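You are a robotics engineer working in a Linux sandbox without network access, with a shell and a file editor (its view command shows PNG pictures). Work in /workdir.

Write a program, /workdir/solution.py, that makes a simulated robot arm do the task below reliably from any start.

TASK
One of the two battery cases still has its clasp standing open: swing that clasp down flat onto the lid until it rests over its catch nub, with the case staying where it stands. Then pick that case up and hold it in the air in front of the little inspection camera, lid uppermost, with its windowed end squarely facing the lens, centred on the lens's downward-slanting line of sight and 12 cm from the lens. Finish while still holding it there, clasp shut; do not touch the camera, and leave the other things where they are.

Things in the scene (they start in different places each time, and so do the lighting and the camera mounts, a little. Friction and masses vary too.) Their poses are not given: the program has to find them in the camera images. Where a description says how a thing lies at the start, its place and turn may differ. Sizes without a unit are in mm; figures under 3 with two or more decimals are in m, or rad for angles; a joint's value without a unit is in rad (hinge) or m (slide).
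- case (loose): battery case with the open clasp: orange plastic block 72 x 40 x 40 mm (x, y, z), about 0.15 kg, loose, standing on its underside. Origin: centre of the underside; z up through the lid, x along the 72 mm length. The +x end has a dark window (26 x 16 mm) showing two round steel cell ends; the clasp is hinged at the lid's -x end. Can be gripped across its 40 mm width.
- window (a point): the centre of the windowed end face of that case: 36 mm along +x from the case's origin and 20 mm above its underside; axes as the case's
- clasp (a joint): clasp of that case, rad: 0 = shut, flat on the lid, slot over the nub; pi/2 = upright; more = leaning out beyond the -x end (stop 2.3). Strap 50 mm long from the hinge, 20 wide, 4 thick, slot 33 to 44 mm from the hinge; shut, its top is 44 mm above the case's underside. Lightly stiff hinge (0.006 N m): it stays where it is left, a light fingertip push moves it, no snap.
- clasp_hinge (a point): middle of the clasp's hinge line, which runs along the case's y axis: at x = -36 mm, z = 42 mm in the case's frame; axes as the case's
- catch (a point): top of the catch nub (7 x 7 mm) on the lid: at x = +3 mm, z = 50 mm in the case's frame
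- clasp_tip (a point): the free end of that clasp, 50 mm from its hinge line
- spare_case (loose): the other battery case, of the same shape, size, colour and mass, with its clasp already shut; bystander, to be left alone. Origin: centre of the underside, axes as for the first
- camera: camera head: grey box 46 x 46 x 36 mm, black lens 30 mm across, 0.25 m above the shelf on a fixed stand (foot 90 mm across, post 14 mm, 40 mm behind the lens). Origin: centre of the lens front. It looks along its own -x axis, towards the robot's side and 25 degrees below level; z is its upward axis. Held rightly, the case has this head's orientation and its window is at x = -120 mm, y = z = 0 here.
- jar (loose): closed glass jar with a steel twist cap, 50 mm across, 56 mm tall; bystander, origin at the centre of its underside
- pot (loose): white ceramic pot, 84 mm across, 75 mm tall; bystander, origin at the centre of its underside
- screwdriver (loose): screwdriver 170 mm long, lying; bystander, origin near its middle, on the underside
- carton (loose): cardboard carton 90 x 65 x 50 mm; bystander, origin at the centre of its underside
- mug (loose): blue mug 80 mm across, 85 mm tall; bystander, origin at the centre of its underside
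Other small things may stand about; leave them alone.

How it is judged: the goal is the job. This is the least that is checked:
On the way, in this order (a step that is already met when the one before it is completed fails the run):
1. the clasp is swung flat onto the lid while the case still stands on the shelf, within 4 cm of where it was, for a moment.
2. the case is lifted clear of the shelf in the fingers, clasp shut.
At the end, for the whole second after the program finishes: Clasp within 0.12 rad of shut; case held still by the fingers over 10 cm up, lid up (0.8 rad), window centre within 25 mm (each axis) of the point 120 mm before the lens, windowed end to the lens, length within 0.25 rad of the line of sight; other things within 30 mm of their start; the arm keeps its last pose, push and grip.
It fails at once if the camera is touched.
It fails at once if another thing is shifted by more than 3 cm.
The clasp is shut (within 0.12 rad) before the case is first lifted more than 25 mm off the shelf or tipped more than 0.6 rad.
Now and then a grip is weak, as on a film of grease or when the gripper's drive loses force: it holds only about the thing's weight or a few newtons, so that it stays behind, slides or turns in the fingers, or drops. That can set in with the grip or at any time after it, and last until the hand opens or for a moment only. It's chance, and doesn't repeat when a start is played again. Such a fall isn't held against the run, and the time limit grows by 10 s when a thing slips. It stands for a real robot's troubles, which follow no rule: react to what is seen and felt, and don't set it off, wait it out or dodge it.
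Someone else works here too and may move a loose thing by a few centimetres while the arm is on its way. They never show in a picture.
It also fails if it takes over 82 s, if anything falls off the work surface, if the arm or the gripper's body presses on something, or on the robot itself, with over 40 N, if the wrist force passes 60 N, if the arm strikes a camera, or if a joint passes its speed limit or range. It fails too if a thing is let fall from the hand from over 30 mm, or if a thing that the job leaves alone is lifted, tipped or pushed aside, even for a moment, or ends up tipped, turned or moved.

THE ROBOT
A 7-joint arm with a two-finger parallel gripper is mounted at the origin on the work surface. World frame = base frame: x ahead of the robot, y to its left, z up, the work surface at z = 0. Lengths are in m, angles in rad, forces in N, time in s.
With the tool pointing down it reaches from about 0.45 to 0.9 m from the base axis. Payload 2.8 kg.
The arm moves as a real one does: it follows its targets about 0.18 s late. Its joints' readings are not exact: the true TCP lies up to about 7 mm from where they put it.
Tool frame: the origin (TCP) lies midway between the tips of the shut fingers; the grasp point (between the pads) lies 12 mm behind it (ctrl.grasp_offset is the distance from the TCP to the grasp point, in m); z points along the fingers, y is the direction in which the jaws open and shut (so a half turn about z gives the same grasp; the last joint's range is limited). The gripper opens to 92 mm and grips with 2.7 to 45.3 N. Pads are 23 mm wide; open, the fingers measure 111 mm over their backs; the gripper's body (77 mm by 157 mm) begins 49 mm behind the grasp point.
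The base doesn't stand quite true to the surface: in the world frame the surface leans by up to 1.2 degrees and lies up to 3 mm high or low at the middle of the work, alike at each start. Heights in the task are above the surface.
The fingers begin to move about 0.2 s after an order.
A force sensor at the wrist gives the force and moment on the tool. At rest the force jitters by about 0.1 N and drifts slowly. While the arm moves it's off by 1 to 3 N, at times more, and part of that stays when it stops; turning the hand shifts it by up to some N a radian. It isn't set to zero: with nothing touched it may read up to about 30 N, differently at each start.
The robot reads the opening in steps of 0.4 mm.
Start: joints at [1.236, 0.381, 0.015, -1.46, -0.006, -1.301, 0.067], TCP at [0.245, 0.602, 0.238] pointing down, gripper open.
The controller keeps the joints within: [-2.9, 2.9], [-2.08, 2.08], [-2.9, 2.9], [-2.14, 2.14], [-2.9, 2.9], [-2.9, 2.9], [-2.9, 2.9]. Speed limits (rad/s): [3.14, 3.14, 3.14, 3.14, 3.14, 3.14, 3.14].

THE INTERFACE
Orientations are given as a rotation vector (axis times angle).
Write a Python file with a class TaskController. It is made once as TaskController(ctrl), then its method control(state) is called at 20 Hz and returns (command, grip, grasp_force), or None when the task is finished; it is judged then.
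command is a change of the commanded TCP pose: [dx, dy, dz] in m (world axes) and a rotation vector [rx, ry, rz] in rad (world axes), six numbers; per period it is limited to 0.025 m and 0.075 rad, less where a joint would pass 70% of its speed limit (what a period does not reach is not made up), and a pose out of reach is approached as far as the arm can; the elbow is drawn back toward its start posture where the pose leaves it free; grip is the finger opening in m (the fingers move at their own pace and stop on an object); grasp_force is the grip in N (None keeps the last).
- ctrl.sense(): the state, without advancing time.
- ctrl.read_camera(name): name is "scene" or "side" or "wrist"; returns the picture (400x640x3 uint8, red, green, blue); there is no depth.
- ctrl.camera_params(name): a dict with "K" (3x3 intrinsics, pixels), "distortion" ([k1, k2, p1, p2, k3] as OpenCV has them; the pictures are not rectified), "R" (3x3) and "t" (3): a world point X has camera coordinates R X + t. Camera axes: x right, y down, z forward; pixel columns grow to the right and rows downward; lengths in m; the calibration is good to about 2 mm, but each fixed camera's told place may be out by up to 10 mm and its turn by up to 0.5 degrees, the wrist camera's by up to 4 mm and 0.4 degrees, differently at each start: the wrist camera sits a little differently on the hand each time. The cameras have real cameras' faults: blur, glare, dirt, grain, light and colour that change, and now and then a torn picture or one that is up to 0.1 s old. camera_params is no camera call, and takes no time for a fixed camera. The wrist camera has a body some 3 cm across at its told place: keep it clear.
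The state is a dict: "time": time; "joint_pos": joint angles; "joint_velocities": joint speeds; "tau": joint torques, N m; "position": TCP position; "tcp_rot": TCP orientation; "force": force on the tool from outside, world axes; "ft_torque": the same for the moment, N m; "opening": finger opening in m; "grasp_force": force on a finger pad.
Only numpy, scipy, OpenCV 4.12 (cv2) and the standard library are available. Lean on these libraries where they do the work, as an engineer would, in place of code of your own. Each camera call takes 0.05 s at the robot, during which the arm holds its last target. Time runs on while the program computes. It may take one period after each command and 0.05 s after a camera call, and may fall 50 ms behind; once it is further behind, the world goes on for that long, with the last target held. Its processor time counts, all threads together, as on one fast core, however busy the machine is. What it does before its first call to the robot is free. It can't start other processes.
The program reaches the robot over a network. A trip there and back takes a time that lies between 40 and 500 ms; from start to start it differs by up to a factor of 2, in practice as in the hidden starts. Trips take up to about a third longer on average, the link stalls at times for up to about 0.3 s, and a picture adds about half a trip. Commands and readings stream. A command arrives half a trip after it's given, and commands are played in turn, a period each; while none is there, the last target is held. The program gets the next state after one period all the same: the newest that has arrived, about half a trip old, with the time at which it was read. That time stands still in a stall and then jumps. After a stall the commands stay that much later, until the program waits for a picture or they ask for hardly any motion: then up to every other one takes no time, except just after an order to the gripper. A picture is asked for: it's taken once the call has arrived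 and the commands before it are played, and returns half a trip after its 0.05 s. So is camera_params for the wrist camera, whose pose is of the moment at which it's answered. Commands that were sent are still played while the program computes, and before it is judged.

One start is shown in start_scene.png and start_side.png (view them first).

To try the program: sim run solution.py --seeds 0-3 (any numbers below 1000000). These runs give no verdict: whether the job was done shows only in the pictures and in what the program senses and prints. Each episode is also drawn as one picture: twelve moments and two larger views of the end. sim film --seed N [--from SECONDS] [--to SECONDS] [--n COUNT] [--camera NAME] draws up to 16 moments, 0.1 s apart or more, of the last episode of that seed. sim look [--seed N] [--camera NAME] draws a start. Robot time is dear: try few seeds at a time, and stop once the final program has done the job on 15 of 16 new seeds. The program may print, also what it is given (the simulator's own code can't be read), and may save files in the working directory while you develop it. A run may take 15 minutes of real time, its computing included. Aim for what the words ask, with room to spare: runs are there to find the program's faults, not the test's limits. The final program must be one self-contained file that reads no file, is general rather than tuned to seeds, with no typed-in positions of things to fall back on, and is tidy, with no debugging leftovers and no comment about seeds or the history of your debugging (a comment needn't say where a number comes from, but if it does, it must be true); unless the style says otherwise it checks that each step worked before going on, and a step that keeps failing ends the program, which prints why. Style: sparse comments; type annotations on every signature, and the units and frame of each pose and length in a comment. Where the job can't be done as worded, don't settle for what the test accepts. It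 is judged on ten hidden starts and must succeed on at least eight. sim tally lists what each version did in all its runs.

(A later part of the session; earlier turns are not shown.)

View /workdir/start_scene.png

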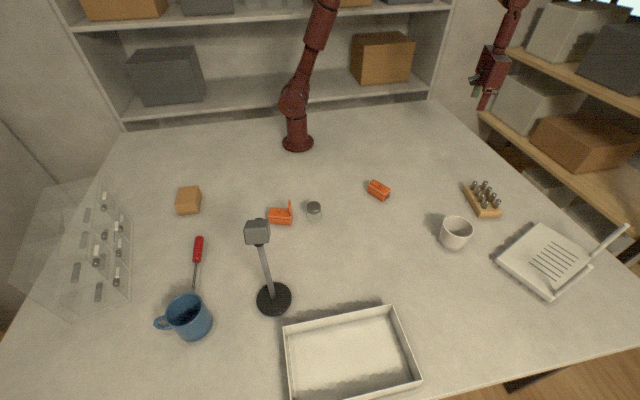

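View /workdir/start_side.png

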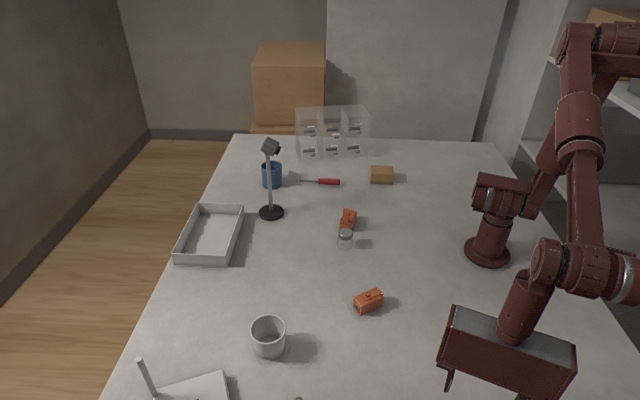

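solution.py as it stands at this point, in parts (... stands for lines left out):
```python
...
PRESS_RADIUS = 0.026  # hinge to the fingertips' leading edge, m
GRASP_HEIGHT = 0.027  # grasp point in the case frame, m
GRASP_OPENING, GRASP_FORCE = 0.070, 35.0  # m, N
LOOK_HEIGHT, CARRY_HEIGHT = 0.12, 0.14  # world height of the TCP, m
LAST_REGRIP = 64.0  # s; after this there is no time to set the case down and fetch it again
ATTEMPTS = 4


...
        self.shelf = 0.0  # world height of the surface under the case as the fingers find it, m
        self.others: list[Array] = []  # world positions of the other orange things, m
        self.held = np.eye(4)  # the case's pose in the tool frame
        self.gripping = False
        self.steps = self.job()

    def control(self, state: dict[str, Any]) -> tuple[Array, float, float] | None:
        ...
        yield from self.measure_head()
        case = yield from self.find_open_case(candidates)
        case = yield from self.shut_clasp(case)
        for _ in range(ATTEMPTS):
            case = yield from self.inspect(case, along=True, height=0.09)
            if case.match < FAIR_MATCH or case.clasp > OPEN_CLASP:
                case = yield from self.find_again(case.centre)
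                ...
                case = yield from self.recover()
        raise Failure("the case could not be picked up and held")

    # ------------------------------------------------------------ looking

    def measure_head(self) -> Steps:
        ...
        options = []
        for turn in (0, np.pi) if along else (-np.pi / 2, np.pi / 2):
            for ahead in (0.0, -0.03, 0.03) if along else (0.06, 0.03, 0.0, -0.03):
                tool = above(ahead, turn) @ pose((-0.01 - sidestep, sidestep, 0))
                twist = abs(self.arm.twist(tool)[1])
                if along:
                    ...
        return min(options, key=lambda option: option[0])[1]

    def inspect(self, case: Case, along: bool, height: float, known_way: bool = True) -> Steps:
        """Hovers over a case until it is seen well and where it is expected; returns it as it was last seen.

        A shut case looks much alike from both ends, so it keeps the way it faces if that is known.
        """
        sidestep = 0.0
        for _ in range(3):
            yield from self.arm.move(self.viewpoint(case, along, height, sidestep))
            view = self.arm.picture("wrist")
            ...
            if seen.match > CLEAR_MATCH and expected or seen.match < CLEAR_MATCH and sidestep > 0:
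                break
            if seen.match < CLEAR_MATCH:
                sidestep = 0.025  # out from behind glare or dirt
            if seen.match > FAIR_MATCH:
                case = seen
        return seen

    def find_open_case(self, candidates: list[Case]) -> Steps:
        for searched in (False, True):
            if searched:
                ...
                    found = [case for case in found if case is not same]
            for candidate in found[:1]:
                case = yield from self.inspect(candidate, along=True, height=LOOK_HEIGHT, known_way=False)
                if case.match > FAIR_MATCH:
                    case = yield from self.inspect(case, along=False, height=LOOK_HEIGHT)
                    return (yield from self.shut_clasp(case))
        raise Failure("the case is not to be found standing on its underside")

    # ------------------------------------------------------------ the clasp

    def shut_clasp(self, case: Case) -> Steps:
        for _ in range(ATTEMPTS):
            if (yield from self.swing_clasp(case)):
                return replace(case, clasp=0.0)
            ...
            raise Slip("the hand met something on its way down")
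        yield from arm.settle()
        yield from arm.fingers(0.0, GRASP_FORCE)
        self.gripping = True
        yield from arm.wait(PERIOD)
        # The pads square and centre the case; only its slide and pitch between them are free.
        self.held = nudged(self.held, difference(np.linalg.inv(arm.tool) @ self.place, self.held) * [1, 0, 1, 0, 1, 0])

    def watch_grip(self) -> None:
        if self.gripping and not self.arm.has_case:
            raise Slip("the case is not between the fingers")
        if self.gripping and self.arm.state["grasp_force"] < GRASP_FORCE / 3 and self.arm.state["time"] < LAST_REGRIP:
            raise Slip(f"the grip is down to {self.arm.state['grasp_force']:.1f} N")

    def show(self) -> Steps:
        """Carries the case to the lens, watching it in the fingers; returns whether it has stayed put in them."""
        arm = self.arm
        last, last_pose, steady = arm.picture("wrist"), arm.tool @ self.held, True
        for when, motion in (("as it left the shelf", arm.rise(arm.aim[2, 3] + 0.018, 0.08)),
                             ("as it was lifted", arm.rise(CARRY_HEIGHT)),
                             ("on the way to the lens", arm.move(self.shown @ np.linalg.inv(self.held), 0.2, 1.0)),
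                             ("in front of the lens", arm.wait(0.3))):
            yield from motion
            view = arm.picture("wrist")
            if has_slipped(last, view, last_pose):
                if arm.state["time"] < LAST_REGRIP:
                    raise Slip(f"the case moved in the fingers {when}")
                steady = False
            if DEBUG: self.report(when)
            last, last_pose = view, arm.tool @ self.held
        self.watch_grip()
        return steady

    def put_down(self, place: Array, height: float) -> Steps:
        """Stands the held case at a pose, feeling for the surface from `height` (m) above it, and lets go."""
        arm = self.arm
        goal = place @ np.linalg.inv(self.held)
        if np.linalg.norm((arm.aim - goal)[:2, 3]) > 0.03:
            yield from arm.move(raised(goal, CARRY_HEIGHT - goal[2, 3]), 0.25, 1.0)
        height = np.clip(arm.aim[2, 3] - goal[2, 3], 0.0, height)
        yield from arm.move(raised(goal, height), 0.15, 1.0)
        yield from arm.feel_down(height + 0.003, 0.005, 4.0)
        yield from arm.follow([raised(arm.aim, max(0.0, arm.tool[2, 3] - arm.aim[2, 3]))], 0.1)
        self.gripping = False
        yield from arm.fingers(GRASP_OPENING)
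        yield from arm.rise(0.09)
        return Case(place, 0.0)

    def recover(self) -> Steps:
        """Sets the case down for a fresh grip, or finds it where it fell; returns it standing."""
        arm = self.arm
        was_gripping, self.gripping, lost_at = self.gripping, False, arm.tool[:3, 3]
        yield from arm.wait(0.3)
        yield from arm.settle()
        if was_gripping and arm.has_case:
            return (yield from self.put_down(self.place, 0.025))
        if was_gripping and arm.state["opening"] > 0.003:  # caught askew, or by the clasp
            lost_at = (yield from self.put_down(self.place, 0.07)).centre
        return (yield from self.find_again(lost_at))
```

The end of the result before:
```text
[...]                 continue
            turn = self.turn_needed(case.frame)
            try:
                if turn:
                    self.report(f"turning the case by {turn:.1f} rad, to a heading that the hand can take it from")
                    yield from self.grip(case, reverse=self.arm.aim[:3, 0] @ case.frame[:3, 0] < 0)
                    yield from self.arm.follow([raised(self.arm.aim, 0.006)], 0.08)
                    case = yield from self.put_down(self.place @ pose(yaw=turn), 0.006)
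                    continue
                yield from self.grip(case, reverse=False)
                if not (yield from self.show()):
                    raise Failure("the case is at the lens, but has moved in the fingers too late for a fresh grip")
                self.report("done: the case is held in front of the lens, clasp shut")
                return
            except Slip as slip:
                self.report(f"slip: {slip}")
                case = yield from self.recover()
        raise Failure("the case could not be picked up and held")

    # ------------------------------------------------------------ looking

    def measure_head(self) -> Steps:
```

```bash
cd /workdir; python3 - <<'E'
import re
s=open('dev/p1.py').read()+open('dev/p2.py').read()
s=re.sub(r'.*DEBUG.*\n','',s)
a=s.index('        for _ in range(ATTEMPTS):\n            case = yield from self.inspect(case, along=True');b=s.index('    # ------------------------------------------------------------ looking')
s=s[:a]+'''        slipped = False
        for _ in range(ATTEMPTS):
            try:
                if slipped:
                    case, slipped = (yield from self.recover()), False
                case = yield from self.inspect(case, along=True, height=GRIP_LOOK_HEIGHT)
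                if case.match < FAIR_MATCH or case.clasp > OPEN_CLASP:
                    case = yield from self.find_again(case.centre)
                elif turn := self.turn_needed(case.frame):
                    case = yield from self.turn_case(case, turn)
                else:
                    yield from self.grip(case, reverse=False)
                    yield from self.show()
                    self.report("done: the case is held in front of the lens, clasp shut")
                    return
            except Slip as slip:
                self.report(f"slip: {slip}")
                slipped = True
        raise Failure("the case could not be picked up and held")

'''+s[b:]
s=s.replace("LOOK_HEIGHT, CARRY_HEIGHT = 0.12, 0.14  # world height of the TCP, m","GRIP_LOOK_HEIGHT, LOOK_HEIGHT, CARRY_HEIGHT = 0.09, 0.12, 0.14  # world heights of the TCP, m").replace("arm.rise(0.09)","arm.rise(GRIP_LOOK_HEIGHT)")
s=s.replace("ATTEMPTS = 4","ATTEMPTS = 5")
s=s.replace("LAST_REGRIP = 64.0  # s; after this there is no time to set the case down and fetch it again","LAST_REPRESS, LAST_REGRIP = 60.0, 64.0  # s; later there is no time to press the clasp again, or to grip afresh")
s=s.replace("        self.gripping = False\n        self.steps","        self.gripping = False  # the fingers have been closed on the case\n        self.trusted = False  # and it has not slipped since\n        self.steps")
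s=s.replace("        self.gripping = True\n","        self.gripping = self.trusted = True\n")
a=s.index('    def watch_grip');b=s.index('    def put_down')
s=s[:a]+'''    def watch_grip(self) -> None:
        state = self.arm.state
        if self.gripping and (state["opening"] < 0.003 or self.trusted and not self.arm.has_case):
            raise Slip("the case is not between the fingers")
        if self.trusted and state["grasp_force"] < GRASP_FORCE / 3 and state["time"] < LAST_REGRIP:
            raise Slip(f"the grip is down to {state['grasp_force']:.1f} N")

    def show(self) -> Steps:
        """Carries the case to the lens, making sure after each stage that it has stayed put in the fingers."""
        arm = self.arm
        last, last_pose, steady = arm.picture("wrist"), arm.tool @ self.held, True
        for when, motion in (("as it left the shelf", arm.rise(arm.aim[2, 3] + 0.018, 0.08)),
                             ("as it was lifted", arm.rise(CARRY_HEIGHT)),
                             ("on the way to the lens", arm.move(self.shown @ np.linalg.inv(self.held), 0.2, 1.0)),
                             ("in front of the lens", arm.wait(0.3))):
            yield from motion
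            view = arm.picture("wrist")
            if has_slipped(last, view, last_pose):
                if arm.state["time"] < LAST_REGRIP:
                    raise Slip(f"the case moved in the fingers {when}")
                steady = False
            last, last_pose = view, arm.tool @ self.held
        self.watch_grip()
        if not steady:
            raise Failure("the case is at the lens, but it moved in the fingers too late for a fresh grip")
        miss = difference(self.shown @ pose(WINDOW), last_pose @ pose(WINDOW))
        self.report(f"by the arm's readings the window is {np.linalg.norm(miss[:3]) * 1000:.0f} mm "
                    f"and {np.linalg.norm(miss[3:]):.2f} rad from its place")

    def turn_case(self, case: Case, turn: float) -> Steps:
        """Turns the case where it stands by `turn` (rad), gripping it whichever way round the hand is."""
        self.report(f"turning the case by {turn:.1f} rad, to a heading that the hand can take it from")
        yield from self.grip(case, reverse=self.arm.aim[:3, 0] @ case.frame[:3, 0] < 0)
        yield from self.arm.follow([raised(self.arm.aim, 0.006)], 0.08)
        return (yield from self.put_down(self.place @ pose(yaw=turn), 0.006))

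'''+s[b:]
s=s.replace("        self.gripping = False\n        yield from arm.fingers(GRASP_OPENING)","        self.gripping = self.trusted = False\n        yield from arm.fingers(GRASP_OPENING)")
a=s.index('    def recover')
s=s[:a]+'''    def recover(self) -> Steps:
        """Sets the case down for a fresh grip, or finds it where it fell; returns it standing."""
        arm, lost_at = self.arm, self.arm.tool[:3, 3]
        self.trusted = False
        self.gripping = self.gripping and arm.state["opening"] >= 0.003
        yield from arm.wait(0.3)
        yield from arm.settle()
        if self.gripping and arm.has_case:
            return (yield from self.put_down(self.place, 0.025))
        if self.gripping:  # caught askew, or by the clasp
            lost_at = (yield from self.put_down(self.place, 0.06)).centre
        return (yield from self.find_again(lost_at))
'''
s=s.replace('''                if case.match > FAIR_MATCH:
                    case = yield from self.inspect(case, along=False, height=LOOK_HEIGHT)
''','''                if case.match > FAIR_MATCH:
                    if case.clasp < OPEN_CLASP and arm.state["time"] > LAST_REPRESS:
                        self.report("no time to press the clasp again; it looks shut")
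                        return case
                    case = yield from self.inspect(case, along=False, height=LOOK_HEIGHT)
''')
s=s.replace("pose((-0.01 - sidestep, sidestep, 0))","pose((-0.01 - abs(sidestep), sidestep, 0))")
a=s.index("        sidestep = 0.0\n");b=s.index('    def find_open_case')
s=s[:a]+'''        looks, sidestep = [], 0.0
        for _ in range(3):
            yield from self.arm.move(self.viewpoint(case, along, height, sidestep))
            view = self.arm.picture("wrist")
            spot = min(orange_spots(view), key=lambda point: np.linalg.norm(point - case.centre), default=None)
            if spot is None or np.linalg.norm(spot - case.centre) > 0.1:
                seen = replace(case, match=0.0)
            else:
                seen = fit_standing(view, spot)
            if known_way and seen.clasp < OPEN_CLASP and seen.frame[:3, 0] @ case.frame[:3, 0] < 0:
                seen = Case(seen.frame @ pose(yaw=np.pi), 0.0, seen.match)
            self.report(f"case at {seen.frame[:3, 3].round(3)}, yaw {heading(seen.frame):.2f}, "
                        f"clasp {seen.clasp:.2f}, match {seen.match:.2f}")
            looks.append(seen)
            if seen.match < CLEAR_MATCH:
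                sidestep = -0.03 if sidestep > 0 else 0.03  # out from behind glare or dirt
            elif np.linalg.norm(seen.centre - case.centre) < 0.04 and seen.frame[:3, 0] @ case.frame[:3, 0] > 0.9:
                return seen
            if seen.match > FAIR_MATCH:
                case = seen
        return max(looks, key=lambda look: look.match)

'''+s[b:]
s=s.replace("returns it as it was last seen.","returns the best sighting.")
open('solution.py','w').write(s)
E
cat solution.py; awk 'length>120{print FILENAME": "FNR}' solution.py
```

```text
"""Shut the open clasp of a battery case, then hold the case up to the inspection camera.

Lengths are in m, angles in rad, forces in N and times in s. A pose is a 4x4 matrix that maps
a thing's own frame into the world (base) frame, unless its comment names another frame.
"""
from __future__ import annotations

import itertools
from dataclasses import dataclass, replace
from functools import cached_property
from typing import Any, Callable, Generator, Sequence

import cv2
import numpy as np
from scipy import ndimage, optimize
from scipy.spatial.transform import Rotation

Array = np.ndarray
Steps = Generator[Array, None, Any]  # yields one 6-vector command per period

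# Case frame, m.
CASE_SIZE = np.array([0.072, 0.040, 0.040])
CASE_CENTRE = np.array([0.0, 0.0, 0.020])
WINDOW = np.array([0.036, 0.0, 0.020])
HINGE = np.array([-0.036, 0.0, 0.042])
STRAP_LENGTH, STRAP_THICKNESS = 0.050, 0.004  # m
CLASP_STOP = 2.3  # rad
OPEN_CLASP = 0.9  # rad; from above, only a clasp that is open wider than this shows in the outline

# Inspection camera, m and rad. The sizes are those that its edges show in the pictures.
LENS_HEIGHT, LENS_SETBACK, LENS_TILT = 0.25, 0.040, np.radians(25)
LENS_RADIUS, LENS_LENGTH, SHOW_DISTANCE = 0.0143, 0.012, 0.120
HEAD_SIZE, HEAD_ROUNDING = np.array([0.042, 0.044, 0.034]), 0.004  # head frame
HEAD_CENTRE = np.array([LENS_LENGTH + HEAD_SIZE[0] / 2, 0.0, 0.0])  # head frame

WORK_AREA = np.array([[0.25, -0.55], [0.95, 0.55]])  # world x, y bounds of all searches, m
CORNERS = np.array(list(itertools.product((-0.5, 0.5), repeat=3)))


def pose(position: Sequence[float] = (0, 0, 0), yaw: float = 0, pitch: float = 0, roll: float = 0) -> Array:
    """Pose from a position (m) and turns (rad) about z, then the new y, then the new x."""
    return rigid(position, Rotation.from_euler("ZYX", [yaw, pitch, roll]).as_matrix())


def rigid(position: Sequence[float], rotation: Array) -> Array:
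    matrix = np.eye(4)
    matrix[:3, :3], matrix[:3, 3] = rotation, position
    return matrix


def apply(frame: Array, points: Array) -> Array:
    return points @ frame[:3, :3].T + frame[:3, 3]


def nudged(frame: Array, change: Array) -> Array:
    """Frame shifted by change[:3] (m) and turned about its origin by change[3:] (rad), in its parent's axes."""
    return rigid(frame[:3, 3] + change[:3], cv2.Rodrigues(np.array(change[3:6], float))[0] @ frame[:3, :3])


def nudged_many(frame: Array, changes: Array) -> Array:
    """As `nudged`, for each row of `changes`."""
    frames = np.tile(frame, (len(changes), 1, 1))
    frames[:, :3, :3] = Rotation.from_rotvec(changes[:, 3:]).as_matrix() @ frame[:3, :3]
    frames[:, :3, 3] += changes[:, :3]
    return frames


def difference(goal: Array, start: Array) -> Array:
    """The change (m, rad) for which nudged(start, change) is goal."""
    return np.r_[goal[:3, 3] - start[:3, 3], Rotation.from_matrix(goal[:3, :3] @ start[:3, :3].T).as_rotvec()]


def heading(frame: Array) -> float:
    return float(np.arctan2(frame[1, 0], frame[0, 0]))


def wrap(angle: float) -> float:
    return (angle + np.pi) % (2 * np.pi) - np.pi


def block(low: Sequence[float], high: Sequence[float]) -> Array:
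    return (np.add(low, high) / 2) + CORNERS * np.subtract(high, low)


@dataclass
class View:
    """A rectified picture and the camera that took it."""

    image: Array
    intrinsics: Array
    camera: Array  # camera pose, m
    usable: Array  # 1 where the hand does not hide the scene

    def project(self, points: Array) -> Array:
        pixels = (points - self.camera[:3, 3]) @ (self.camera[:3, :3] @ self.intrinsics.T)
        return pixels[..., :2] / np.maximum(pixels[..., 2:], 1e-3)

    def on_level(self, pixel: Sequence[float], height: float) -> Array:
        """World point (m) at the given world height (m) that is seen at a pixel."""
        ray = self.camera[:3, :3] @ np.linalg.solve(self.intrinsics, [*pixel, 1.0])
        return self.camera[:3, 3] + ray * (height - self.camera[2, 3]) / min(ray[2], -1e-3)

    def scale(self, point: Array) -> float:
        """Pixels per m at a world point (m)."""
        return self.intrinsics[0, 0] / max((point - self.camera[:3, 3]) @ self.camera[:3, 2], 0.02)

    @cached_property
    def balanced(self) -> Array:
        """The picture scaled so that the work surface is (1, 1, 1)."""
        rows, columns = self.usable.shape
        area = np.s_[rows // 4:3 * rows // 4:4, columns // 4:3 * columns // 4:4]
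        pixels = self.image[area][self.usable[area] > 0].astype(np.float32)
        brighter = pixels[pixels.sum(1) >= np.percentile(pixels.sum(1), 35)]
        return self.image.astype(np.float32) / np.maximum(np.median(brighter, axis=0), 1)

    @cached_property
    def orange(self) -> Array:
        """Share (0 to 1) of each pixel that is orange plastic."""
        red, green, blue = cv2.split(cv2.GaussianBlur(self.balanced, (0, 0), 0.7))
        tint = np.clip((red - blue) / (red + 0.02), 0, 0.2) * self.usable
        tint = cv2.medianBlur((tint[::8, ::8] * 255).astype(np.uint8), 17)  # coloured light on the surface
        chroma = red - blue - red * cv2.resize(tint / np.float32(255), red.shape[::-1])
        hue = cv2.blur(green - blue, (3, 3)) / np.maximum(cv2.blur(red - blue, (3, 3)), 1e-3)

        # Glare and shade take the colour away, so whatever is reddish and adjoins true orange counts too.
        kernel = np.ones((3, 3), np.uint8)
        reddish = (chroma > 0.17 * red) & (chroma > 0.05) & (hue > -0.25) & (hue < 0.55) & (self.usable > 0)
        reddish = cv2.morphologyEx(reddish.astype(np.uint8), cv2.MORPH_OPEN, kernel)
        _, labels = cv2.connectedComponents(reddish)
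        sure = labels[(chroma > 0.25 * red) & (hue > 0.12) & (hue < 0.5) & (reddish > 0)]
        core = (np.bincount(sure, minlength=labels.max() + 1) > 8)[labels].astype(np.uint8)
        rim = np.clip(chroma / np.maximum(cv2.dilate(chroma, kernel, iterations=2), 0.05), 0, 1)
        inside = cv2.erode(core, kernel, iterations=2)
        return np.maximum(rim * cv2.dilate(core, kernel), inside) * self.usable


def sample(picture: Array, pixels: Array) -> Array:
    """Bilinear values at an (n, m, 2) array of pixels; 0 outside the picture."""
    return cv2.remap(picture, pixels.astype(np.float32), None, cv2.INTER_LINEAR)


def edge_strength(view: View, blur: float) -> Array:
    """Per pixel, the strength (0 to 1) of an edge times (1, cos, sin) of twice its normal's angle."""
    levels = cv2.GaussianBlur(np.log(view.balanced + 0.08), (0, 0), 0.8)
    dx, dy = cv2.Sobel(levels, -1, 1, 0, scale=1 / 8), cv2.Sobel(levels, -1, 0, 1, scale=1 / 8)
    xx, yy, xy = (cv2.transform(product, np.ones((1, 3)) / 3) for product in (dx * dx, dy * dy, dx * dy))
    size = np.sqrt(xx + yy) + 1e-6
    weight = view.usable / (size * (size + 0.08))
    return cv2.GaussianBlur(cv2.merge([(xx + yy) * weight, (xx - yy) * weight, 2 * xy * weight]), (0, 0), blur)


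def edge_support(view: View, strength: Array, pieces: Array, frames: Array) -> Array:
    """For each of the poses `frames`, how well the picture shows a thing's edge pieces (n, 2, 3; own frame, m)."""
    pixels = view.project(pieces.reshape(-1, 3) @ frames[:, :3, :3].transpose(0, 2, 1) + frames[:, None, :3, 3])
    first, second = pixels[:, 0::2], pixels[:, 1::2]
    du, dv = np.moveaxis(second - first, -1, 0)
    size, cos, sin = np.moveaxis(sample(strength, (first + second) / 2), -1, 0)
    aligned = (cos * (dv * dv - du * du) - sin * 2 * du * dv) / (du * du + dv * dv + 1e-9)
    return np.maximum((0.7 * aligned + 0.3 * size).mean(1), 0.01)


def in_pieces(lines: Sequence[Array]) -> Array:
    return np.concatenate([np.stack([line[:-1], line[1:]], axis=1) for line in lines])


def climb(score: Callable[[Array], float], start: Array, steps: Sequence[float]) -> tuple[float, Array]:
    """The nearest maximum of a score, and where it lies."""
    simplex = start + np.r_[np.zeros((1, len(start))), np.diag(steps)]
    fit = optimize.minimize(lambda params: -score(params), start, method="Nelder-Mead",
                            options={"initial_simplex": simplex, "xatol": 1e-3, "maxfev": 120})
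    return float(-fit.fun), fit.x


# ---------------------------------------------------------------- finding a case

@dataclass
class Case:
    frame: Array  # case pose, m
    clasp: float  # rad
    match: float = 0.0  # overlap (0 to 1) of the model's outline with the orange in the picture

    @property
    def centre(self) -> Array:
        return apply(self.frame, CASE_CENTRE)


# Case frame, m; the strap's parts are relative to the hinge, with the clasp shut.
BODY = block((-0.0355, -0.0195, 0.0005), (0.0355, 0.0195, 0.0395))
NUB = block((-0.0005, -0.0035, 0.040), (0.0065, 0.0035, 0.050))
PANE = block((0.036, -0.013, 0.012), (0.0375, 0.013, 0.028))
PIN = block((-0.038, -0.013, 0.040), (-0.034, 0.013, 0.044))
STRAP = [block((0.003, -0.010, -0.002), (0.033, 0.010, 0.002)),
         block((0.044, -0.010, -0.002), (0.050, 0.010, 0.002)),
         block((0.033, -0.010, -0.002), (0.044, -0.005, 0.002)),
         block((0.033, 0.005, -0.002), (0.044, 0.010, 0.002))]
WINDOW_PATCH = block((0.029, -0.019, 0.0), (0.037, 0.019, 0.040))
CATCH_PATCH = block((0.001, -0.012, 0.044), (0.017, 0.012, 0.046))


class Outline:
    """Compares the drawn outline of a case with the orange near a world point (m)."""

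    def __init__(self, view: View, point: Array) -> None:
        self.view, self.scale = view, view.scale(point)
        corners = view.project(point + CORNERS * [0.15, 0.15, 0.08] + [0, 0, 0.02])
        size = np.array(view.usable.shape[::-1])
        self.low = np.clip(corners.min(0), 0, size - 8).astype(int)
        high = np.clip(corners.max(0), self.low + 8, size).astype(int)
        area = np.s_[self.low[1]:high[1], self.low[0]:high[0]]
        self.usable, seen = view.usable[area], view.orange[area]

        # Orange patches that lie wholly apart from the point belong to other things.
        labels, _ = ndimage.label(cv2.dilate(seen, None) > 0.3)
        rows, columns = np.indices(seen.shape)
        u, v = view.project(point) - self.low
        own = np.unique(labels[np.hypot(columns - u, rows - v) < 0.02 * self.scale])
        self.seen = seen * np.isin(labels, own[own > 0])
        self.seen_centroid = self.centroid(self.seen)

    def centroid(self, shape: Array) -> Array:
        """World point (m), at about lid height, under the middle of a drawn or seen shape."""
        columns, rows = shape.sum(0) + 1e-6, shape.sum(1) + 1e-6
        pixel = [np.arange(len(sums)) @ sums / sums.sum() for sums in (columns, rows)]
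        return self.view.on_level(pixel + self.low, 0.035)

    def draw(self, case: Case) -> Array:
        cos, sin = np.cos(case.clasp), np.sin(case.clasp)
        swing = np.array([[cos, 0, sin], [0, 1, 0], [-sin, 0, cos]])
        eye = (self.view.camera[:3, 3] - case.frame[:3, 3]) @ case.frame[:3, :3]
        parts = [(PIN, 0), (NUB, 255)] + [(part @ swing + HINGE, 255) for part in STRAP]
        parts.insert(0 if eye[2] > HINGE[2] else len(parts), (BODY, 255))
        if eye[0] > WINDOW[0]:
            parts.append((PANE, 0))
        pixels = self.view.project(apply(case.frame, np.array([part for part, _ in parts])))
        pixels = np.clip((pixels - self.low + 0.5) * 4 - 0.5, -5000, 5000)
        canvas = np.zeros(np.array(self.seen.shape) * 4, np.uint8)
        for corners, (_, shade) in zip((pixels * 16).astype(np.int32), parts):
            cv2.fillConvexPoly(canvas, cv2.convexHull(corners), shade, shift=4)
        drawn = cv2.resize(cv2.resize(canvas, None, fx=0.5, fy=0.5), None, fx=0.5, fy=0.5)
        return cv2.GaussianBlur(drawn, (3, 3), 0.7) * (self.usable / np.float32(255))

    def scored(self, case: Case) -> Case:
        drawn = self.draw(case)
        overlap = np.minimum(drawn, self.seen).sum() / max(np.maximum(drawn, self.seen).sum(), 1)
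        return replace(case, match=float(overlap))

    def centred(self, case: Case) -> Case:
        """The case slid over the surface so that its outline's centroid is the seen one."""
        shift = self.seen_centroid - self.centroid(self.draw(case))
        return self.scored(replace(case, frame=nudged(case.frame, np.r_[shift, 0, 0, 0])))

    def refined(self, case: Case) -> Case:
        """Least-squares fit of the case's place and heading, and of its clasp unless that is shut."""
        free = 5 if case.clasp > 0 else 4
        axes = np.eye(7)[[0, 1, 2, 5, 6]][:free]  # of world shift (m), world turn (rad) and clasp (rad)
        spread = np.array([0.1, 0.1, 0.003, 2.0, 1.0])[:free]  # how far each may lie from the guess
        steps = np.array([0.5, 0.5, 0.5, 15, 15])[:free] / self.scale  # about half a pixel each
        band = cv2.dilate(np.maximum(self.draw(case), self.seen), None, iterations=5) > 0.1

        def varied(x: Array) -> Case:
            change = (x * steps) @ axes
            return Case(nudged(case.frame, change), float(np.clip(case.clasp + change[6], 0, CLASP_STOP)))

        def residual(x: Array) -> Array:
            return np.r_[(self.draw(varied(x)) - self.seen)[band], 1.5 * x * steps / spread]

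        def jacobian(x: Array) -> Array:
            return np.column_stack([(residual(x + step) - residual(x - step)) / 2 for step in np.eye(free)])

        fit = optimize.least_squares(residual, np.zeros(free), jacobian, x_scale=8.0, max_nfev=10, ftol=5e-3)
        return self.scored(varied(fit.x))


def fit_standing(view: View, point: Array) -> Case:
    """Best fit of an upright case, open or shut, with its centre near a world point (m)."""
    outline = Outline(view, point)
    guesses = [outline.centred(Case(pose(point - CASE_CENTRE, yaw), clasp))
               for clasp in (0.0, 1.9) for yaw in np.linspace(-np.pi, np.pi, 20, endpoint=False)]
    rough = outline.refined(max(guesses, key=lambda case: case.match))
    both_ways = (rough.frame, rough.frame @ pose(yaw=np.pi))
    opened = [outline.scored(Case(frame, clasp)) for frame in both_ways for clasp in np.arange(1.0, CLASP_STOP, 0.08)]
    starts = [Case(frame, 0.0) for frame in both_ways] + [max(opened, key=lambda case: case.match)]
    return max(map(outline.refined, starts), key=lambda case: case.match - 0.015 * (case.clasp > 0))


def has_slipped(before: View, after: View, case: Array) -> bool:
    """Whether a held case, at pose `case` in `before`, has moved by 3 pixels (some 3 mm) between two wrist pictures."""
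    def edges(view: View) -> Array:
        return edge_strength(view, 0.6)[..., 1:].copy()

    def colour_steps(view: View) -> Array:
        red, _, blue = cv2.split(cv2.GaussianBlur(view.balanced, (0, 0), 0.7))
        saturation = (red - blue) / (red + 0.05)
        steps = cv2.merge([cv2.Sobel(saturation, -1, 1, 0), cv2.Sobel(saturation, -1, 0, 1)])
        return steps / (np.linalg.norm(steps, axis=2, keepdims=True) + 0.5)

    # Light, glare and background change on the way, so three comparisons vote.
    still, shifted = [], []
    for patch, feature in ((WINDOW_PATCH, edges), (WINDOW_PATCH, colour_steps), (CATCH_PATCH, edges)):
< truncated lines 300-711 >
...idestep: float) -> Array:
        """Tool pose over a case at a world height (m), its x axis along or across the case.

        Across, it lies towards the windowed end, from where an open clasp stands out best, and it is turned
        the way that leaves most room for swinging the clasp. `sidestep` (m) shifts it.
        """
        def above(ahead: float, turn: float) -> Array:
            return tool_pose(np.r_[apply(case.frame, np.array([ahead, 0, 0]))[:2], height], heading(case.frame) + turn)

        def cramp(tool: Array) -> float:
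            return max(0.0, 1 - self.arm.clearance(tool) / STAND_MARGIN)

        options = []
        for turn in (0, np.pi) if along else (-np.pi / 2, np.pi / 2):
            for ahead in (0.0, -0.03, 0.03) if along else (0.06, 0.03, 0.0, -0.03):
                tool = above(ahead, turn) @ pose((-0.01 - abs(sidestep), sidestep, 0))
                twist = abs(self.arm.twist(tool)[1])
                if along:
                    cost = 0.1 * turn + abs(ahead)
                else:
                    cost = 0.01 * twist - ahead + 0.1 * (cramp(above(-0.085, turn)) + cramp(above(0.03, turn)))
                options.append((cost + 0.02 * cramp(tool) + cramp(self.arm.eased(tool)) + (twist > TWIST_LIMIT), tool))
        return min(options, key=lambda option: option[0])[1]

    def inspect(self, case: Case, along: bool, height: float, known_way: bool = True) -> Steps:
        """Hovers over a case until it is seen well and where it is expected; returns the best sighting.

        A shut case looks much alike from both ends, so it keeps the way it faces if that is known.
        """
        looks, sidestep = [], 0.0
        for _ in range(3):
            yield from self.arm.move(self.viewpoint(case, along, height, sidestep))
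            view = self.arm.picture("wrist")
            spot = min(orange_spots(view), key=lambda point: np.linalg.norm(point - case.centre), default=None)
            if spot is None or np.linalg.norm(spot - case.centre) > 0.1:
                seen = replace(case, match=0.0)
            else:
                seen = fit_standing(view, spot)
            if known_way and seen.clasp < OPEN_CLASP and seen.frame[:3, 0] @ case.frame[:3, 0] < 0:
                seen = Case(seen.frame @ pose(yaw=np.pi), 0.0, seen.match)
            self.report(f"case at {seen.frame[:3, 3].round(3)}, yaw {heading(seen.frame):.2f}, "
                        f"clasp {seen.clasp:.2f}, match {seen.match:.2f}")
            looks.append(seen)
            if seen.match < CLEAR_MATCH:
                sidestep = -0.03 if sidestep > 0 else 0.03  # out from behind glare or dirt
            elif np.linalg.norm(seen.centre - case.centre) < 0.04 and seen.frame[:3, 0] @ case.frame[:3, 0] > 0.9:
                return seen
            if seen.match > FAIR_MATCH:
                case = seen
        return max(looks, key=lambda look: look.match)

    def find_open_case(self, candidates: list[Case]) -> Steps:
        for searched in (False, True):
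            if searched:
                middle = WORK_AREA.mean(0) * [0.8, 1]
                yield from self.arm.move(tool_pose(np.r_[middle, 0.33], 0.0))
                candidates = find_cases([self.arm.picture("wrist")], self.arm.post)
            for candidate in candidates[:3]:
                case = yield from self.inspect(candidate, along=False, height=LOOK_HEIGHT)
                if case.match > FAIR_MATCH and case.clasp < OPEN_CLASP:
                    other_way = Case(case.frame @ pose(yaw=np.pi), 0.0)
                    case = yield from self.inspect(other_way, along=False, height=LOOK_HEIGHT)
                if case.match > FAIR_MATCH and case.clasp > OPEN_CLASP:
                    self.others = [other.centre for other in candidates if other is not candidate]
                    return case
        raise Failure("no case with an open clasp is to be seen")

    def find_again(self, point: Array) -> Steps:
        """Finds the case that was lost near a world point (m), and makes sure of its clasp."""
        arm = self.arm
        yield from arm.rise(max(arm.aim[2, 3], LOOK_HEIGHT))
        arm.opening = WIDE_OPENING
        bearing = np.arctan2(point[1], point[0])
        yield from arm.move(tool_pose(np.r_[point[:2], 0.22], bearing) @ pose((-0.04, 0, 0)))
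        for cameras in (["wrist"], ["scene", "side"]):
            found = find_cases([arm.picture(name) for name in cameras], arm.post)
            for other in self.others:
                same = min(found, key=lambda case: np.linalg.norm(case.centre - other), default=None)
                if same is not None and np.linalg.norm(same.centre - other) < 0.06:
                    found = [case for case in found if case is not same]
            for candidate in found[:1]:
                case = yield from self.inspect(candidate, along=True, height=LOOK_HEIGHT, known_way=False)
                if case.match > FAIR_MATCH:
                    if case.clasp < OPEN_CLASP and arm.state["time"] > LAST_REPRESS:
                        self.report("no time to press the clasp again; it looks shut")
                        return case
                    case = yield from self.inspect(case, along=False, height=LOOK_HEIGHT)
                    return (yield from self.shut_clasp(case))
        raise Failure("the case is not to be found standing on its underside")

    # ------------------------------------------------------------ the clasp

    def shut_clasp(self, case: Case) -> Steps:
        for _ in range(ATTEMPTS):
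            if (yield from self.swing_clasp(case)):
                return replace(case, clasp=0.0)
            case = yield from self.inspect(case, along=False, height=LOOK_HEIGHT)
            if case.match < FAIR_MATCH:
                raise Failure("the case is no longer to be seen")
            case.clasp += 0.2
        raise Failure("the clasp will not shut")

    def swing_clasp(self, case: Case) -> Steps:
        """Swings the clasp over with the shut fingertips and presses it home; returns whether it lies flat."""
        arm = self.arm
        yaw = heading(case.frame) + np.copysign(np.pi / 2, wrap(heading(arm.aim) - heading(case.frame)))

        def fingertip(x: float, z: float) -> Array:
            """Tool pose with the fingertips' leading edge at x, z (m) from the hinge, in the case's axes."""
            return tool_pose(apply(case.frame, HINGE + [x - TIP_HALF, 0, z]), yaw)

        # Beyond upright the fingers carry the strap's tip along its arc; then their edge rides on its back.
        first = np.clip(case.clasp + 0.1, np.pi / 2, CLASP_STOP)
        arc = [(STRAP_LENGTH * np.cos(angle) - 0.004, STRAP_LENGTH * np.sin(angle) - 0.015)
               for angle in np.linspace(first, np.pi / 2, 5)]
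        arc += [(radius * np.cos(angle), radius * np.sin(angle))
                for angle, radius in zip(np.linspace(1.4, 0.38, 7), np.linspace(0.034, PRESS_RADIUS + 0.002, 7))]
        behind = arc[0][0] - 0.010
        arm.opening = 0.0
        yield from arm.move(fingertip(behind, STRAP_LENGTH + 0.015))
        yield from arm.fingers(0.0)
        yield from arm.follow([fingertip(behind, arc[0][1])], 0.08)
        yield from arm.follow([fingertip(*point) for point in arc], 0.06)
        yield from arm.settle()
        on_strap = yield from arm.feel_down(0.021, 0.0025, 2.5)

        # A strap that lies flat stands just its own thickness above the bare lid.
        on_lid = None
        if on_strap is not None:
            level = on_strap - apply(case.frame, HINGE)[2]
            yield from arm.follow([fingertip(PRESS_RADIUS, level + 0.015)], 0.1)
            yield from arm.follow([fingertip(0.069, level + 0.015), fingertip(0.069, level + 0.001)], 0.1)
            yield from arm.settle()
            on_lid = yield from arm.feel_down(0.015, 0.0025, 2.5)
        if on_lid is None:
            self.report("the fingers found no case under them")
            yield from arm.rise(LOOK_HEIGHT)
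            yield from arm.fingers(WIDE_OPENING)
            return False
        self.shelf = on_lid - CASE_SIZE[2]
        flat = abs(on_strap - on_lid - STRAP_THICKNESS) < 0.0023
        self.report(f"strap stands {(on_strap - on_lid) * 1000:.1f} mm above the lid: {'shut' if flat else 'not shut'}")
        yield from arm.rise(on_lid + 0.045 if flat else LOOK_HEIGHT)
        arm.opening = GRASP_OPENING if flat else WIDE_OPENING
        return flat

    # ------------------------------------------------------------ gripping and showing

    def turn_needed(self, place: Array) -> float:
        """Turn (rad) that a case standing at a pose needs for the hand to take it squarely to the lens; mostly 0."""
        def strain(turn: float) -> float:
            turned = place @ pose(yaw=turn)
            picking = self.arm.eased(turned @ self.plan_grip(turned, reverse=False))
            showing = self.shown @ np.linalg.inv(turned) @ picking
            askew = np.linalg.norm(difference(self.arm.eased(showing), showing))
            return max(askew / 0.08, abs(self.arm.twist(picking)[1]) / TWIST_LIMIT)

        if strain(0.0) <= 1:
            return 0.0
        reverse = self.arm.aim[:3, 0] @ place[:3, 0] < 0
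        twist = self.arm.twist(place @ self.plan_grip(place, reverse))[1]
        turns = [turn for turn in (0.0, -0.7, 0.7, -1.2, 1.2, -1.7, 1.7) if abs(twist - turn) < TWIST_LIMIT]
        return min(turns, key=lambda turn: max(strain(turn), 0.85) + 0.03 * abs(turn), default=0.0)

    def plan_grip(self, place: Array, reverse: bool) -> Array:
        """Tool pose in the frame of a case standing at a pose, tilted as little as reach and the stand allow."""
        def grip(tilt: float) -> Array:
            return tool_pose((0, 0, GRASP_HEIGHT), np.pi * reverse, -tilt) @ pose((0, 0, self.grasp_offset))

        def cost(tilt: float) -> float:
            tools = [place @ grip(tilt)] if reverse else [place @ grip(tilt), self.shown @ grip(tilt)]
            return abs(tilt) + 20 * sum(max(0.0, MIN_REACH + 0.003 - reach(tool))
                                        + max(0.0, STAND_MARGIN - self.arm.clearance(tool)) for tool in tools)

        return grip(min(np.linspace(-0.1, 0.3, 21), key=cost))

    def grip(self, case: Case, reverse: bool) -> Steps:
        """Closes the fingers across the case; `reverse` puts the wrist camera at the hinge end."""
        arm, grip = self.arm, self.plan_grip(case.frame, reverse)
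        self.place = raised(case.frame, self.shelf - case.frame[2, 3])
        self.held = np.linalg.inv(grip)
        yield from arm.fingers(GRASP_OPENING)
        yield from arm.move(raised(self.place @ grip, 0.035))
        if (yield from arm.feel_down(0.035, 0.007, 6.0)) is not None:
            raise Slip("the hand met something on its way down")
        yield from arm.settle()
        yield from arm.fingers(0.0, GRASP_FORCE)
        self.gripping = self.trusted = True
        yield from arm.wait(PERIOD)
        # The pads square and centre the case; only its slide and pitch between them are free.
        self.held = nudged(self.held, difference(np.linalg.inv(arm.tool) @ self.place, self.held) * [1, 0, 1, 0, 1, 0])

    def watch_grip(self) -> None:
        state = self.arm.state
        if self.gripping and (state["opening"] < 0.003 or self.trusted and not self.arm.has_case):
            raise Slip("the case is not between the fingers")
        if self.trusted and state["grasp_force"] < GRASP_FORCE / 3 and state["time"] < LAST_REGRIP:
            raise Slip(f"the grip is down to {state['grasp_force']:.1f} N")

    def show(self) -> Steps:
        """Carries the case to the lens, making sure after each stage that it has stayed put in the fingers."""
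        arm = self.arm
        last, last_pose, steady = arm.picture("wrist"), arm.tool @ self.held, True
        for when, motion in (("as it left the shelf", arm.rise(arm.aim[2, 3] + 0.018, 0.08)),
                             ("as it was lifted", arm.rise(CARRY_HEIGHT)),
                             ("on the way to the lens", arm.move(self.shown @ np.linalg.inv(self.held), 0.2, 1.0)),
                             ("in front of the lens", arm.wait(0.3))):
            yield from motion
            view = arm.picture("wrist")
            if has_slipped(last, view, last_pose):
                if arm.state["time"] < LAST_REGRIP:
                    raise Slip(f"the case moved in the fingers {when}")
                steady = False
            last, last_pose = view, arm.tool @ self.held
        self.watch_grip()
        if not steady:
            raise Failure("the case is at the lens, but it moved in the fingers too late for a fresh grip")
        miss = difference(self.shown @ pose(WINDOW), last_pose @ pose(WINDOW))
        self.report(f"by the arm's readings the window is {np.linalg.norm(miss[:3]) * 1000:.0f} mm "
                    f"and {np.linalg.norm(miss[3:]):.2f} rad from its place")

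    def turn_case(self, case: Case, turn: float) -> Steps:
        """Turns the case where it stands by `turn` (rad), gripping it whichever way round the hand is."""
        self.report(f"turning the case by {turn:.1f} rad, to a heading that the hand can take it from")
        yield from self.grip(case, reverse=self.arm.aim[:3, 0] @ case.frame[:3, 0] < 0)
        yield from self.arm.follow([raised(self.arm.aim, 0.006)], 0.08)
        return (yield from self.put_down(self.place @ pose(yaw=turn), 0.006))

    def put_down(self, place: Array, height: float) -> Steps:
        """Stands the held case at a pose, feeling for the surface from `height` (m) above it, and lets go."""
        arm = self.arm
        goal = place @ np.linalg.inv(self.held)
        if np.linalg.norm((arm.aim - goal)[:2, 3]) > 0.03:
            yield from arm.move(raised(goal, CARRY_HEIGHT - goal[2, 3]), 0.25, 1.0)
        height = np.clip(arm.aim[2, 3] - goal[2, 3], 0.0, height)
        yield from arm.move(raised(goal, height), 0.15, 1.0)
        yield from arm.feel_down(height + 0.003, 0.005, 4.0)
        yield from arm.follow([raised(arm.aim, max(0.0, arm.tool[2, 3] - arm.aim[2, 3]))], 0.1)
        self.gripping = self.trusted = False
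        yield from arm.fingers(GRASP_OPENING)
        yield from arm.rise(GRIP_LOOK_HEIGHT)
        return Case(place, 0.0)

    def recover(self) -> Steps:
        """Sets the case down for a fresh grip, or finds it where it fell; returns it standing."""
        arm, lost_at = self.arm, self.arm.tool[:3, 3]
        self.trusted = False
        self.gripping = self.gripping and arm.state["opening"] >= 0.003
        yield from arm.wait(0.3)
        yield from arm.settle()
        if self.gripping and arm.has_case:
            return (yield from self.put_down(self.place, 0.025))
        if self.gripping:  # caught askew, or by the clasp
            lost_at = (yield from self.put_down(self.place, 0.06)).centre
        return (yield from self.find_again(lost_at))
```

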